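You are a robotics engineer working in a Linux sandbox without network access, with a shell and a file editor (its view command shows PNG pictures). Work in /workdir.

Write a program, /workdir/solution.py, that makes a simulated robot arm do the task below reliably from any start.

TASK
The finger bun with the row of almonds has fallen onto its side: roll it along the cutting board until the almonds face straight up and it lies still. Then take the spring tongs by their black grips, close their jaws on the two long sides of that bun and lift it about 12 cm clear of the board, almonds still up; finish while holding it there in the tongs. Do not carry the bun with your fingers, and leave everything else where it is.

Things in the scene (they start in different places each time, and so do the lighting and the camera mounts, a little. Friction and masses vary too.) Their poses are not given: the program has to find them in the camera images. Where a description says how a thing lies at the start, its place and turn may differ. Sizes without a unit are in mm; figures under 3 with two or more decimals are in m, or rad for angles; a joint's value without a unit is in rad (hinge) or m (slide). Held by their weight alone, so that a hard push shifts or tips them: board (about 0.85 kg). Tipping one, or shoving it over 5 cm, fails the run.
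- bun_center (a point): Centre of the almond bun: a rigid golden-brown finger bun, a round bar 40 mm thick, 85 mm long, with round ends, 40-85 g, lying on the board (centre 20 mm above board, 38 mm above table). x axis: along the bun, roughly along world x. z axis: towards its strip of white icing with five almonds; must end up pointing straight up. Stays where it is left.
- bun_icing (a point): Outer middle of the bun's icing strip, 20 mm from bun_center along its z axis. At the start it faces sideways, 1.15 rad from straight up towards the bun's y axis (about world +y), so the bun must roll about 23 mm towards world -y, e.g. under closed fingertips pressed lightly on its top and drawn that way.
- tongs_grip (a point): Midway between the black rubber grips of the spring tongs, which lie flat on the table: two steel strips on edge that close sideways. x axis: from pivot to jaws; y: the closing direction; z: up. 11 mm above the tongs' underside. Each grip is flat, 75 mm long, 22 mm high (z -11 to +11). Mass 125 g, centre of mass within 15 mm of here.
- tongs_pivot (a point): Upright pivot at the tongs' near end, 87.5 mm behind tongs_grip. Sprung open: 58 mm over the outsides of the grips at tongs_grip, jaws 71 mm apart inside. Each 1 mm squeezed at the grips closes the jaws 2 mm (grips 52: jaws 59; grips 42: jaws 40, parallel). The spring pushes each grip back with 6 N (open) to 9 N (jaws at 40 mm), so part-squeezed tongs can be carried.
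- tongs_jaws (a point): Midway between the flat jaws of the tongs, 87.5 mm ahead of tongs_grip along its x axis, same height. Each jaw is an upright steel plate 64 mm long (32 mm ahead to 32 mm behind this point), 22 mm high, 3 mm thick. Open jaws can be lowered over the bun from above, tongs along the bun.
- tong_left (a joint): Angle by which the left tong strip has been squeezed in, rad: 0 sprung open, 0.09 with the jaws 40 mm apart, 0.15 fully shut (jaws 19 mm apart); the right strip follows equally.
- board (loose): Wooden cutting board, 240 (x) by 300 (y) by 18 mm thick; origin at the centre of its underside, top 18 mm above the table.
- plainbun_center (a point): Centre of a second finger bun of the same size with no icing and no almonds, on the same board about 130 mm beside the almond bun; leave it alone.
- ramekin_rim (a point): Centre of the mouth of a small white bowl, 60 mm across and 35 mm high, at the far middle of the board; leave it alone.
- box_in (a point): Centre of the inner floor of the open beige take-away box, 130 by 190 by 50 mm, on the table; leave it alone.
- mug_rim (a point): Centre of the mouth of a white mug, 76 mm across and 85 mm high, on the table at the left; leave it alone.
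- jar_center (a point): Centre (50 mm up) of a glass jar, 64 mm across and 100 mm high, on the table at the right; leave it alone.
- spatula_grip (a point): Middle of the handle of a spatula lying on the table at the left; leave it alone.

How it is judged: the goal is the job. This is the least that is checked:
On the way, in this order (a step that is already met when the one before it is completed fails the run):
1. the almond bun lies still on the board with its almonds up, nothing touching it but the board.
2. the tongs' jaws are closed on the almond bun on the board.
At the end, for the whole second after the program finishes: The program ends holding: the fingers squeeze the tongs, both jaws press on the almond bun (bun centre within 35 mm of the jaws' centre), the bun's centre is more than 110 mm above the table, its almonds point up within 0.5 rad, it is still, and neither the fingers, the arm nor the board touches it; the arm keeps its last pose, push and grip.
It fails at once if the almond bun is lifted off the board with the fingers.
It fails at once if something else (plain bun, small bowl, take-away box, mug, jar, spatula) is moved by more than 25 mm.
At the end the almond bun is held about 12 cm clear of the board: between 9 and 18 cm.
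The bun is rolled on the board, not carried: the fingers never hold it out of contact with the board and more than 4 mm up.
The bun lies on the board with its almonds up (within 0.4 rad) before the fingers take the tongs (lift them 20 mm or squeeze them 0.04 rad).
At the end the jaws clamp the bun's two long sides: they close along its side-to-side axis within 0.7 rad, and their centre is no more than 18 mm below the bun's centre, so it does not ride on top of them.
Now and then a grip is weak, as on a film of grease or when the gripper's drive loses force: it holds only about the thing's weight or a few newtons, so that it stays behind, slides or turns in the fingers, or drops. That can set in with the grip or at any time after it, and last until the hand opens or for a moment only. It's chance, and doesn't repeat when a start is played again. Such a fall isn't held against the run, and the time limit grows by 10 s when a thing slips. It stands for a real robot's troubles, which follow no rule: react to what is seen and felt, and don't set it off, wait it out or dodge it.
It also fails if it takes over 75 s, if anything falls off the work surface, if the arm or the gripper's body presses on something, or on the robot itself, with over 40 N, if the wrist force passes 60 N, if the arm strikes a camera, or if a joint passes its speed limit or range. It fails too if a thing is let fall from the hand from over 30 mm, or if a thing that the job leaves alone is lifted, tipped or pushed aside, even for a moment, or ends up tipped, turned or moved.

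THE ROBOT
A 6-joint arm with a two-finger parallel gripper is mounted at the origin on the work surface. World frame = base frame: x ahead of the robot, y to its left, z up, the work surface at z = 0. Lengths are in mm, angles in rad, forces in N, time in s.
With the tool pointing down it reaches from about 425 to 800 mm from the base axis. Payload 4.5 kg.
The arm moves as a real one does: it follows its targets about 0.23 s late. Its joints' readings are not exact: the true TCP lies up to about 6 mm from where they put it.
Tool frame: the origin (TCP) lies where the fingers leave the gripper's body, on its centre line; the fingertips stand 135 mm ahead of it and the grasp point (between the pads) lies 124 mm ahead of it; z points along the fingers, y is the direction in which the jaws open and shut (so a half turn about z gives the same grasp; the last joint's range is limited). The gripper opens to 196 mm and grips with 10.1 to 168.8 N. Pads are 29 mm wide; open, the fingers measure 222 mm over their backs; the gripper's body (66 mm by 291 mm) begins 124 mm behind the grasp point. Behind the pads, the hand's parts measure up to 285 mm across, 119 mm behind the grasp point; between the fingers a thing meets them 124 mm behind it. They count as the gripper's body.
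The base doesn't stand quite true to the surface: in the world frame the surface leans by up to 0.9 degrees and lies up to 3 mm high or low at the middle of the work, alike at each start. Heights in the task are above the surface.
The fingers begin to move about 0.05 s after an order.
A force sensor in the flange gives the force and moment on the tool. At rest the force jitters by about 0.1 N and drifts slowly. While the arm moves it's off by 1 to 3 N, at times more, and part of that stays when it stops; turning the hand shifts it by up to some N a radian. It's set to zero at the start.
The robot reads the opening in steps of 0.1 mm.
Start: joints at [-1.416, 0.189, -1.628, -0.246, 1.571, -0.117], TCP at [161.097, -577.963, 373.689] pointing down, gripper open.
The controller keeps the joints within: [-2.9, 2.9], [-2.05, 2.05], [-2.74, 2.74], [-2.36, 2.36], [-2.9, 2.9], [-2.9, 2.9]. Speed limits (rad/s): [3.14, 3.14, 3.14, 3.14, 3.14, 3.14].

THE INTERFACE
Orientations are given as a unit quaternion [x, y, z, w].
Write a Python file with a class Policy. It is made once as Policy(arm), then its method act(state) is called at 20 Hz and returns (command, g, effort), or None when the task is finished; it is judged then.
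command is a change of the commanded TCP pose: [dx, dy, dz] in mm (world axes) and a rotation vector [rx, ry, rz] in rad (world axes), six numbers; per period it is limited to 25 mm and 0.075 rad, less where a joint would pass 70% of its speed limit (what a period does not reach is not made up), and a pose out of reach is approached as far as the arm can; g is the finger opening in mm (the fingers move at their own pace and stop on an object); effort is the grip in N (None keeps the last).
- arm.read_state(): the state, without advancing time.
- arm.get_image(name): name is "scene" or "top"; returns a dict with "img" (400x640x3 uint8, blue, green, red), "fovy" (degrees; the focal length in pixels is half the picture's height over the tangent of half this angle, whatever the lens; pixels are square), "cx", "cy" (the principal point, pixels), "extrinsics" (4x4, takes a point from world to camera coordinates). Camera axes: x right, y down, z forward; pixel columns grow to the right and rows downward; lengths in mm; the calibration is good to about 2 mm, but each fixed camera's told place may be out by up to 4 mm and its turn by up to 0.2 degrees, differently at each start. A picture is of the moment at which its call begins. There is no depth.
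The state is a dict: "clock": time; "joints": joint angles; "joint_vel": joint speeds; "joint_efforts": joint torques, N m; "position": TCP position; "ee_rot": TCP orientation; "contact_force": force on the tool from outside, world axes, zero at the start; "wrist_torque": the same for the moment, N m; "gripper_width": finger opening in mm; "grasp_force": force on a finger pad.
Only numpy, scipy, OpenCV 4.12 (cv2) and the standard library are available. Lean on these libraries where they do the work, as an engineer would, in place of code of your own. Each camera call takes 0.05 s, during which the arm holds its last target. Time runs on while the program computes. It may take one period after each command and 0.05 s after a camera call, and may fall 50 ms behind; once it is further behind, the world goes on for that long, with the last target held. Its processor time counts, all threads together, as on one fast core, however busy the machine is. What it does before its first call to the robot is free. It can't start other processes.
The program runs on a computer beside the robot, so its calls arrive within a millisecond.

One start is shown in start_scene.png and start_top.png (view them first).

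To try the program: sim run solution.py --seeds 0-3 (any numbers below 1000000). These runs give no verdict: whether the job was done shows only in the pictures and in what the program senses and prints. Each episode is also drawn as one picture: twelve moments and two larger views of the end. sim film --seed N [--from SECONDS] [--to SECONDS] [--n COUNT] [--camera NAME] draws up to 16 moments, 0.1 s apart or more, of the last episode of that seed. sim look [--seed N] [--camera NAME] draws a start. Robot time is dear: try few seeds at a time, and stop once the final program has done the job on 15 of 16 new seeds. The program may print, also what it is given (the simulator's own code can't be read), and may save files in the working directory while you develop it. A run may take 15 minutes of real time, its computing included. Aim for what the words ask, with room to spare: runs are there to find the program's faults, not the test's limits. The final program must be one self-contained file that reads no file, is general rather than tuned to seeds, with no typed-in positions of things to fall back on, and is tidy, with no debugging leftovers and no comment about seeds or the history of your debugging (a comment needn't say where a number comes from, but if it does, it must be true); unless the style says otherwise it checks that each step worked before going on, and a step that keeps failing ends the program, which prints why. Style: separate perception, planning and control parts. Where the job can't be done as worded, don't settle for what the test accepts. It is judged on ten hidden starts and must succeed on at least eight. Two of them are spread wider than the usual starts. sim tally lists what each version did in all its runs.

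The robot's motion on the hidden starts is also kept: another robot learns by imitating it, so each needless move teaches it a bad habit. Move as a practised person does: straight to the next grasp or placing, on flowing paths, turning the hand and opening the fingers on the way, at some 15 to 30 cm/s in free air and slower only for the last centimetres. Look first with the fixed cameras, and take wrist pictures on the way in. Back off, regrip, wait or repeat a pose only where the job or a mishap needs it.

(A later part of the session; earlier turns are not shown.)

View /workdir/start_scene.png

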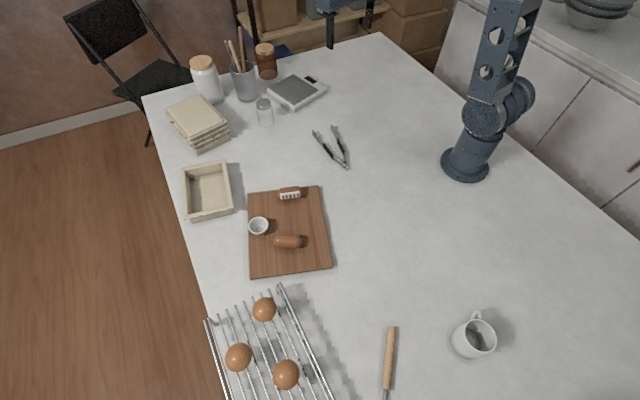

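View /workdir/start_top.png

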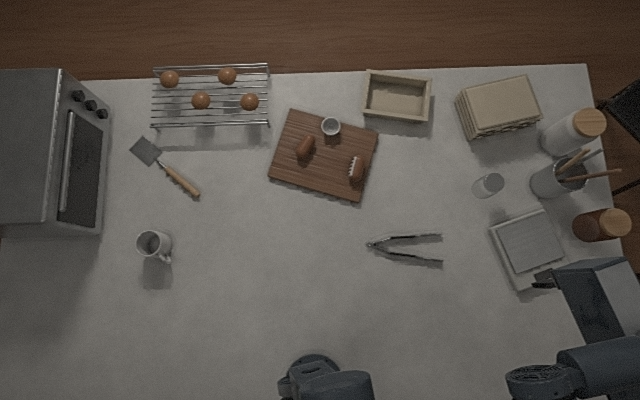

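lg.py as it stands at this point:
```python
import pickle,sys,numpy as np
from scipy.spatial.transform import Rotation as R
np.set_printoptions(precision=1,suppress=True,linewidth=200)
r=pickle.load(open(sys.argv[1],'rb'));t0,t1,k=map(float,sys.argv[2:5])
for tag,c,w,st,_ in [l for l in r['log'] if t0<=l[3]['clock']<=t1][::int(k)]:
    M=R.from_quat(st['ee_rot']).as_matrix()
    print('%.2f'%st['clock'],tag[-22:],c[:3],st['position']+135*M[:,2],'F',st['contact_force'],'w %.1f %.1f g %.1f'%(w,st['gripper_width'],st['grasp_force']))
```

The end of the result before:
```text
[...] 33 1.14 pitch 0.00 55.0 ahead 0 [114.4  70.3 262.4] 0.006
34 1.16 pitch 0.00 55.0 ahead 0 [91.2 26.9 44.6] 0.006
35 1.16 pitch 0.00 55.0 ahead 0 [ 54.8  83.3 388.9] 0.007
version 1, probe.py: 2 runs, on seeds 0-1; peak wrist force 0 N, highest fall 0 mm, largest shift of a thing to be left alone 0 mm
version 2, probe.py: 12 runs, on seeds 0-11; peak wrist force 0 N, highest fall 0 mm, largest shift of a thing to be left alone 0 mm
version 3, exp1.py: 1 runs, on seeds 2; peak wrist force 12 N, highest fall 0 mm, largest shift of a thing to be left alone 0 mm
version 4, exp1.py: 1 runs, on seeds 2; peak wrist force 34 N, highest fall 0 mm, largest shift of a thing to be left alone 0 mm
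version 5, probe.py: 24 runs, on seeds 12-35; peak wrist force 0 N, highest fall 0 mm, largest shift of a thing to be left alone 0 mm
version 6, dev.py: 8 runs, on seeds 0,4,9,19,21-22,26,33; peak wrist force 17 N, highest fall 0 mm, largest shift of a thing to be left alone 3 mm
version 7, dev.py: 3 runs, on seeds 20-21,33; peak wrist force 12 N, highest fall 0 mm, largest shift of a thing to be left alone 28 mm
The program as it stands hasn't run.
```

```bash
cd /workdir; cat > df.py <<'E'
import pickle,sys,numpy as np,cv2
T=[]
for f in sys.argv[1:]:
    r=pickle.load(open(f,'rb'));S=[s[2]['img'] for s in r['shots'] if s[0]=='scene']
    a,b=[cv2.resize(s[60:400,140:520],None,fx=1.7,fy=1.7,interpolation=cv2.INTER_CUBIC) for s in(S[0],S[-1])]
    T.append(np.hstack([a,b,cv2.convertScaleAbs(cv2.absdiff(a,b),alpha=3)]))
cv2.imwrite('pics/a.png',np.vstack(T))
E
python3 df.py $(ls data/r_* | tail -3); python3 lg.py data/r_9219870073.pkl 30.5 36 3
```

View /workdir/pics/a.png

```text
30.51 clamp_bun/carry/move [478.7 -70.9 152.1] [ 473.9 -100.8  149.5] F [ 6.4 -1.4 -3. ] w 55.0 55.1 g 5.9
30.66 clamp_bun/carry/move [481.2 -56.5 151.9] [476.6 -84.2 151.1] F [ 8.  -1.2 -4. ] w 55.0 55.1 g 5.9
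30.81 clamp_bun/carry/move [482.2 -50.4 144.9] [479.3 -68.7 152.1] F [ 8.5 -1.9 -3.4] w 55.0 55.1 g 5.9
30.96 clamp_bun/carry/move [482.3 -49.9 134.6] [481.1 -57.7 149.4] F [ 7.7 -2.6 -3.7] w 55.0 55.1 g 5.9
31.11 clamp_bun/carry/move [482.3 -49.9 129.6] [481.6 -52.6 142.3] F [ 7.5 -4.  -4.7] w 55.0 55.1 g 5.9
31.26 clamp_bun/carry/move [482.3 -49.9 129.2] [482.1 -51.  135. ] F [ 8.  -4.3 -5.3] w 55.0 55.1 g 5.9
31.41 clamp_bun/wait [482.3 -49.9 129.2] [482.1 -50.4 131.2] F [ 8.2 -4.4 -4.5] w 51.0 52.7 g 6.3
31.61 clamp_bun/carry/move [482.1 -49.5 127.8] [482.2 -50.1 129.8] F [ 8.3 -4.1 -4.6] w 51.0 51.1 g 6.5
31.76 clamp_bun/carry/move [481.7 -47.9 120.1] [482.3 -49.9 129. ] F [ 8.6 -4.5 -4.1] w 51.0 51.1 g 6.5
31.91 clamp_bun/carry/move [481.4 -47.1 107.2] [482.1 -49.  125. ] F [ 7.8 -4.2 -3.8] w 51.0 51.1 g 6.5
32.06 clamp_bun/carry/move [481.4 -47.   94.3] [481.7 -47.8 115.9] F [ 7.8 -3.  -4.7] w 51.0 51.1 g 6.5
32.21 clamp_bun/carry/move [481.4 -47.   86.5] [481.5 -47.3 104. ] F [ 7.7 -4.5 -4. ] w 51.0 51.1 g 6.5
32.36 clamp_bun/carry/move [481.4 -47.   85.2] [481.3 -47.1  93.5] F [ 8.3 -4.  -5.5] w 51.0 51.1 g 6.5
32.51 clamp_bun/squeeze [481.4 -47.   85.2] [481.3 -47.1  88. ] F [ 7.8 -3.9 -4.5] w 48.5 51.1 g 6.5
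32.66 clamp_bun/squeeze [481.4 -47.   85.2] [481.5 -47.1  86.2] F [ 7.8 -3.8 -4.2] w 41.0 47.4 g 7.2
32.81 clamp_bun/squeeze [481.4 -47.   85.2] [481.6 -47.1  85.8] F [ 7.3 -4.7 -1.7] w 35.0 41.5 g 29.9
32.96 lift_bun/carry/move [481.4 -47.   87.6] [481.7 -47.1  85.7] F [ 7.1 -4.4 -1.4] w 35.0 41.5 g 29.9
33.11 lift_bun/carry/move [481.4 -47.  101. ] [481.4 -47.1  85.8] F [ 8.6 -4.  -2.9] w 35.0 41.5 g 29.9
33.26 lift_bun/carry/move [481.4 -47.  122.7] [480.2 -46.9  91.5] F [ 8.1 -3.6 -6.3] w 35.0 41.5 g 29.9
33.41 lift_bun/carry/move [481.4 -47.  145.2] [481.1 -47.1 107.5] F [ 8.5 -4.  -5.9] w 35.0 41.5 g 29.9
33.56 lift_bun/carry/move [481.4 -47.  167.7] [481.5 -47.1 127.8] F [ 8.5 -4.6 -5.9] w 35.0 41.5 g 29.9
33.71 lift_bun/carry/move [481.4 -47.  189.4] [481.7 -47.1 149.6] F [ 7.7 -4.8 -4.9] w 35.0 41.5 g 29.9
33.86 lift_bun/carry/move [481.4 -47.  202.7] [481.8 -47.1 171.6] F [ 8.7 -4.7 -4.1] w 35.0 41.5 g 29.9
34.01 lift_bun/carry/move [481.4 -47.  205.2] [481.9 -47.1 190.1] F [ 8.8 -4.5 -4.1] w 35.0 41.5 g 29.9
34.16 lift_bun/arrive/wait [481.4 -47.  205.2] [481.6 -47.1 200.1] F [ 7.6 -4.1 -4.7] w 35.0 41.5 g 29.9
34.31 lift_bun/arrive/wait [481.4 -47.  205.2] [481.3 -47.1 203.6] F [ 7.7 -3.9 -5.1] w 35.0 41.5 g 29.9
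```

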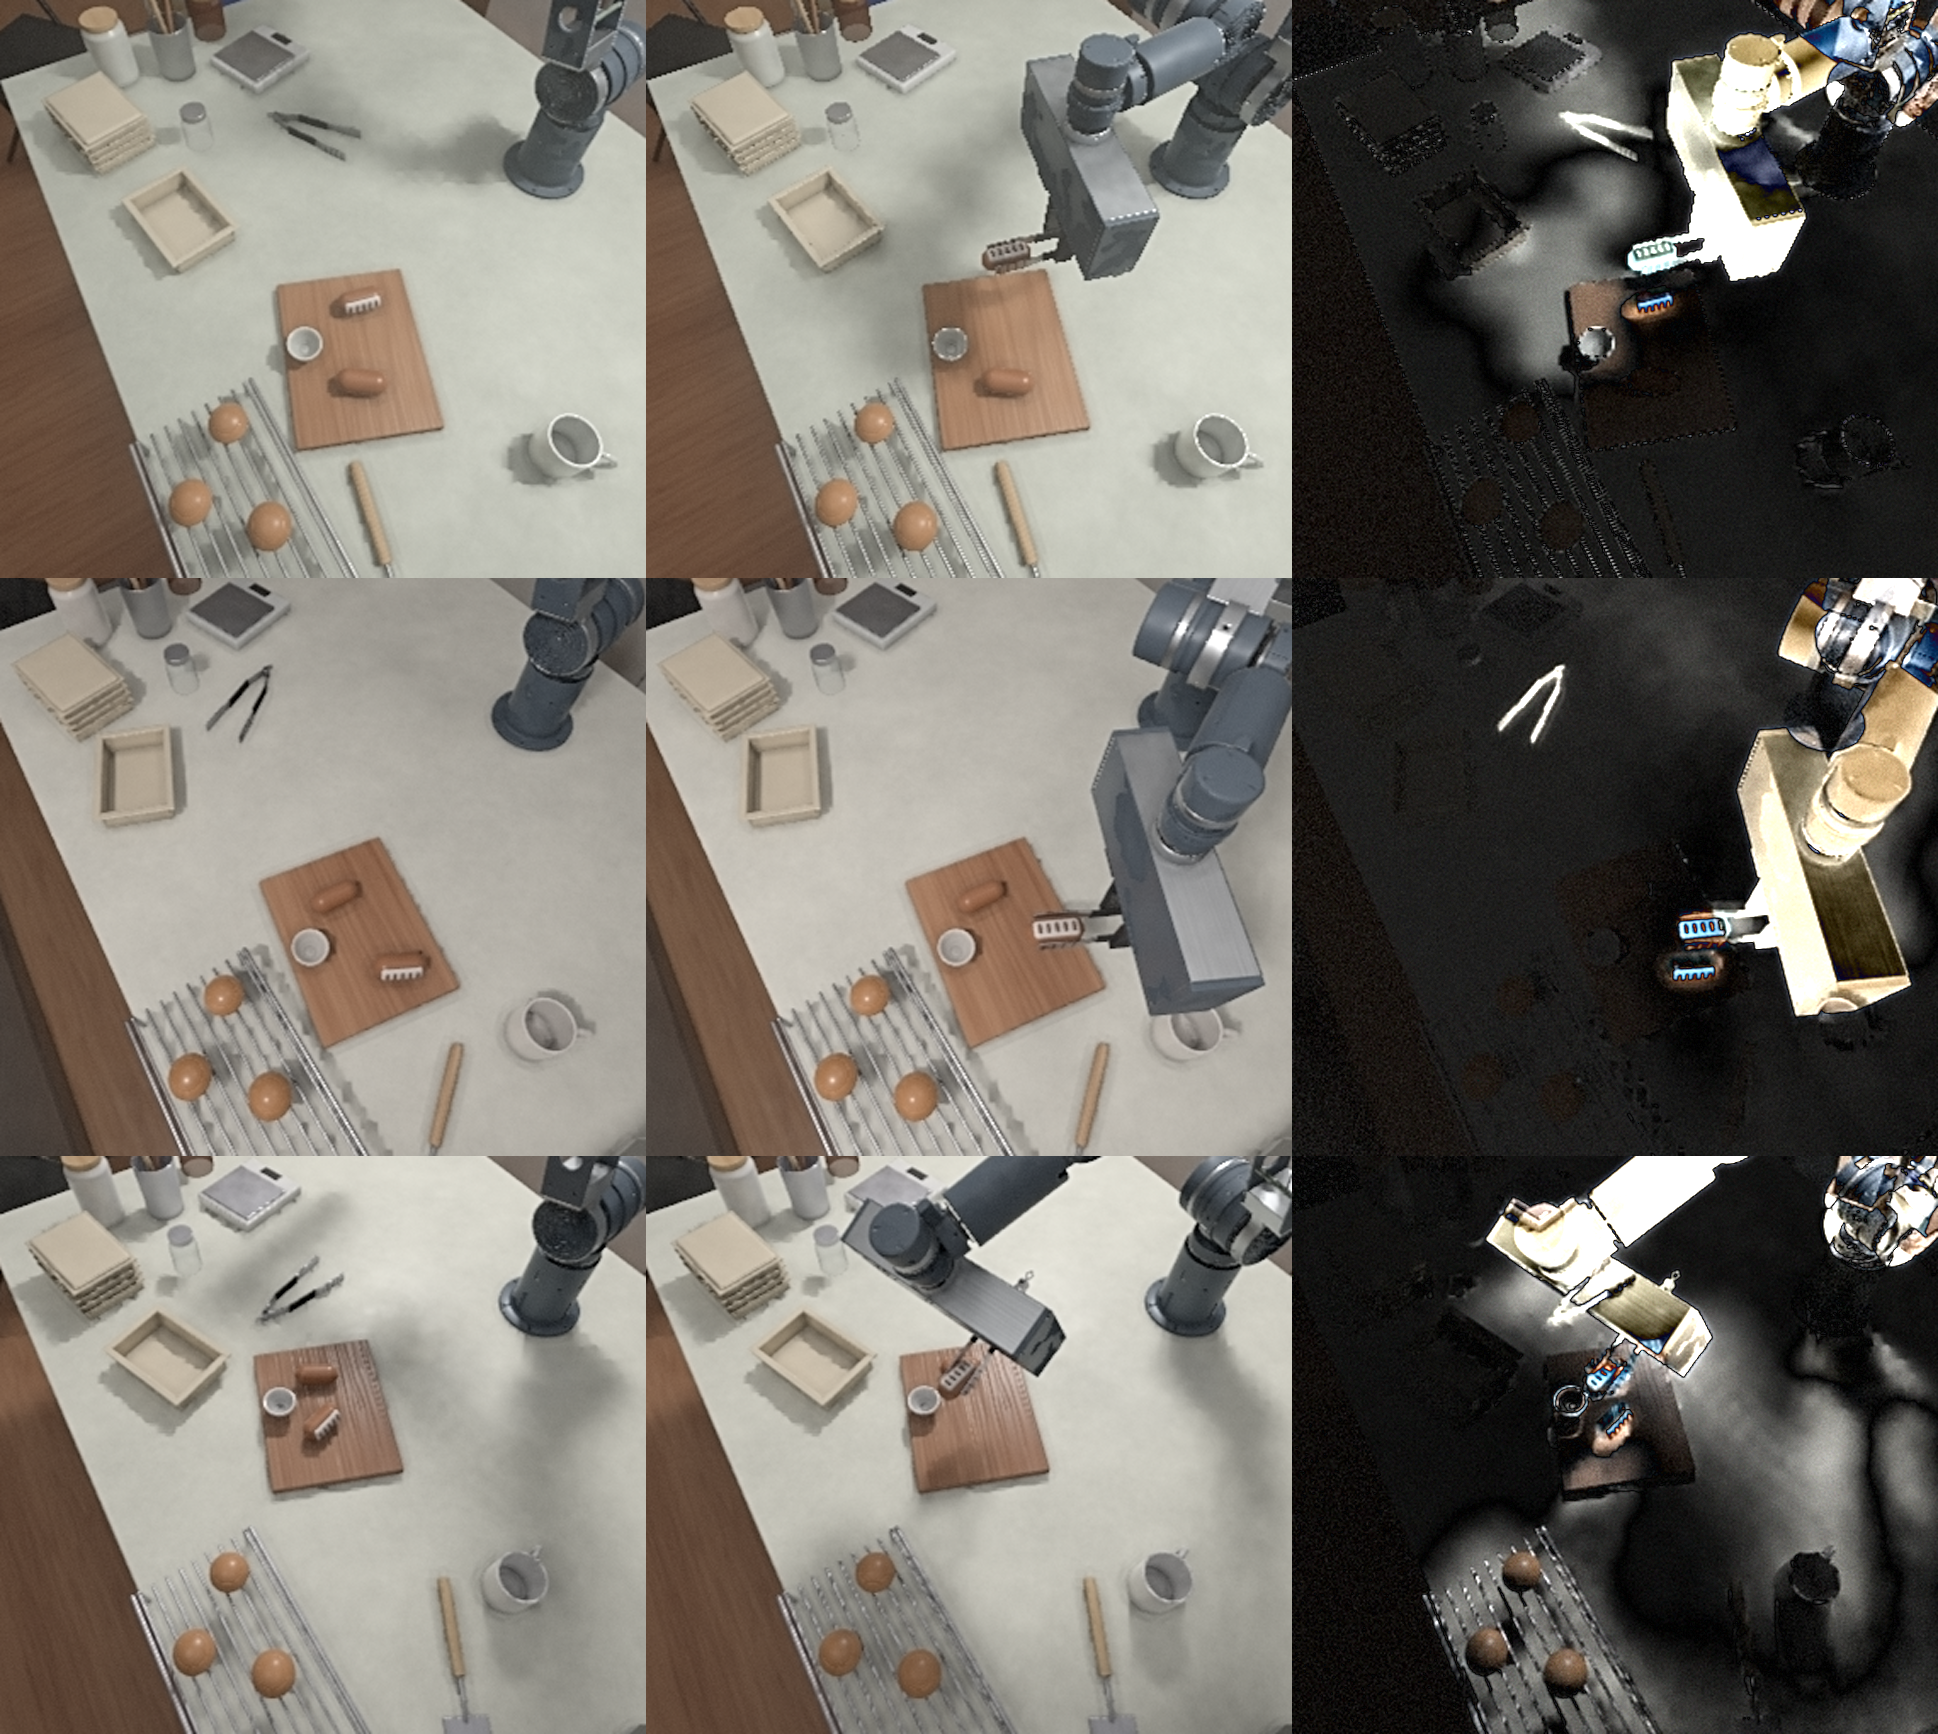

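```bash
cd /workdir; cat > fc.sh <<'E'
# seed x y (in 600x450 frame) list of "from to"
s=$1;x=$2;y=$3;shift 3;rm -f pics/q_*;i=0
while [ $# -gt 0 ]; do f=$(sim film --seed $s --from $1 --to $2 --n 4 | sed 's/picture: //'); cp $f pics/q_$i.png; i=$((i+1)); shift 2; done
python3 - <<P
import cv2,glob,numpy as np
R=[]
for f in sorted(glob.glob('pics/q_*')):
    im=cv2.imread(f);R.append(np.hstack([cv2.resize(im[b+$y-45:b+$y+45,a+$x-45:a+$x+45],None,fx=5,fy=5,interpolation=cv2.INTER_CUBIC) for b in(0,450) for a in(0,600)]))
cv2.imwrite('pics/a.png',cv2.convertScaleAbs(np.vstack(R),alpha=1.3))
P
E
sh fc.sh 20 298 222 13.7 14.6 14.9 16.1 32.0 32.9 33.1 33.7
```

View /workdir/pics/a.png

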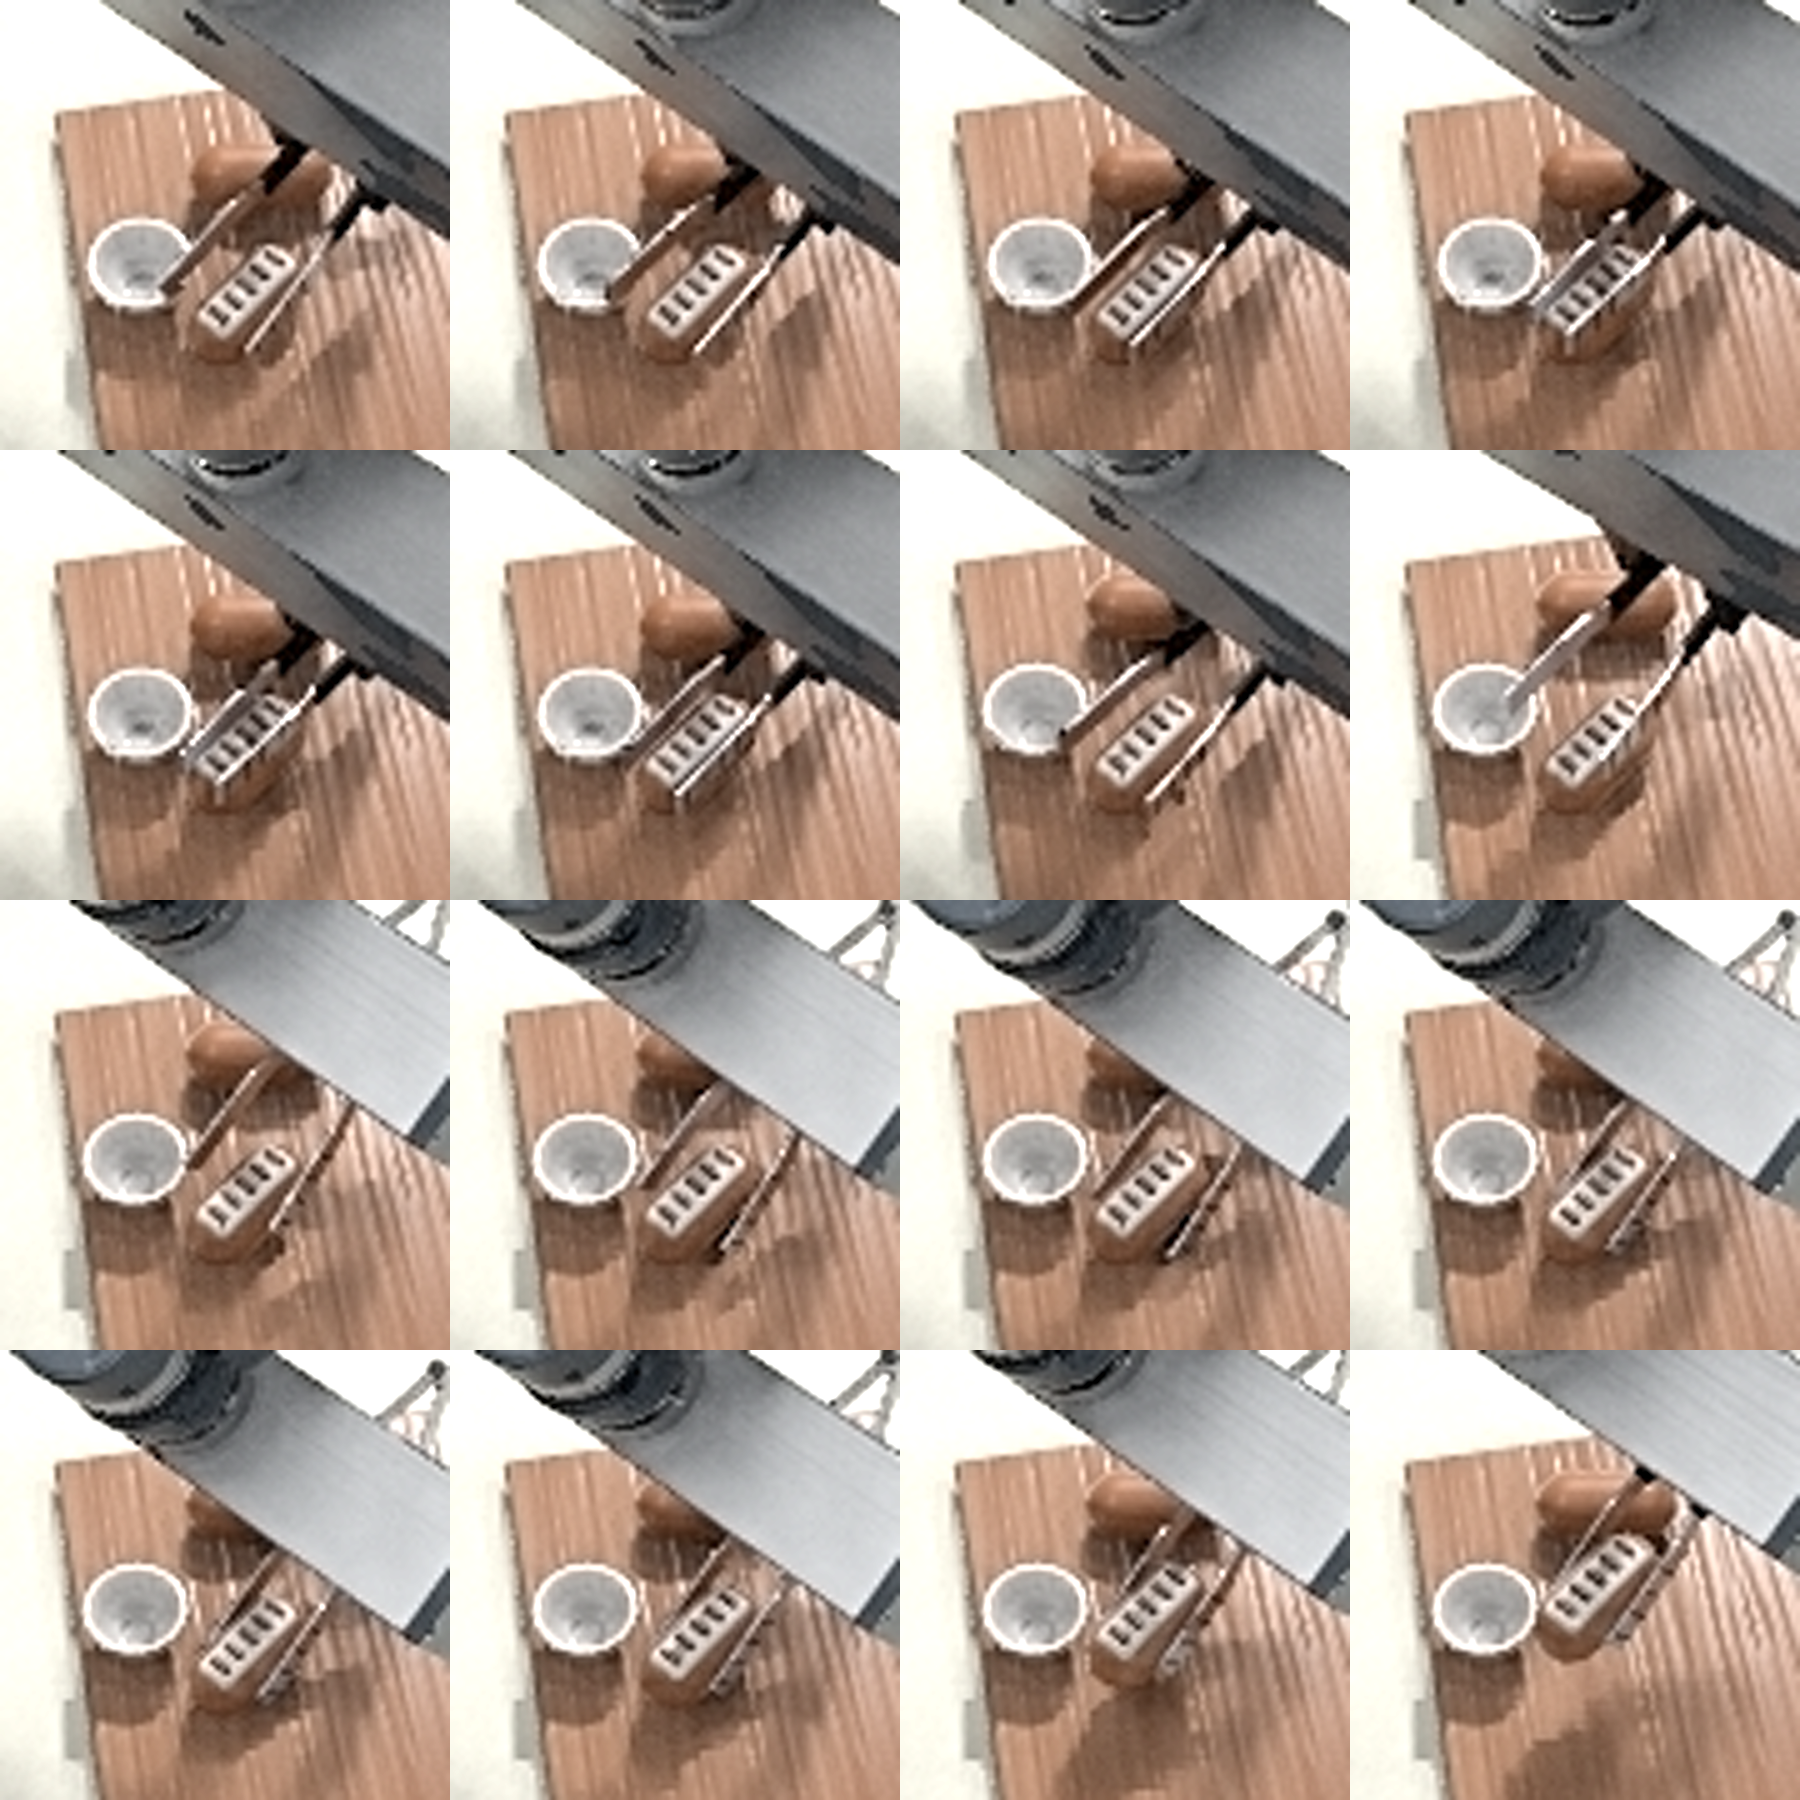

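```bash
cd /workdir; sh fc.sh 20 298 222 15.35 15.65 13.85 14.15 5.0 6.5 6.6 7.5; sim film --seed 20 --from 0 --to 35 --n 4 --camera top
```

View /workdir/pics/a.png

```text
picture: /workdir/pics/part_11_20.png
```

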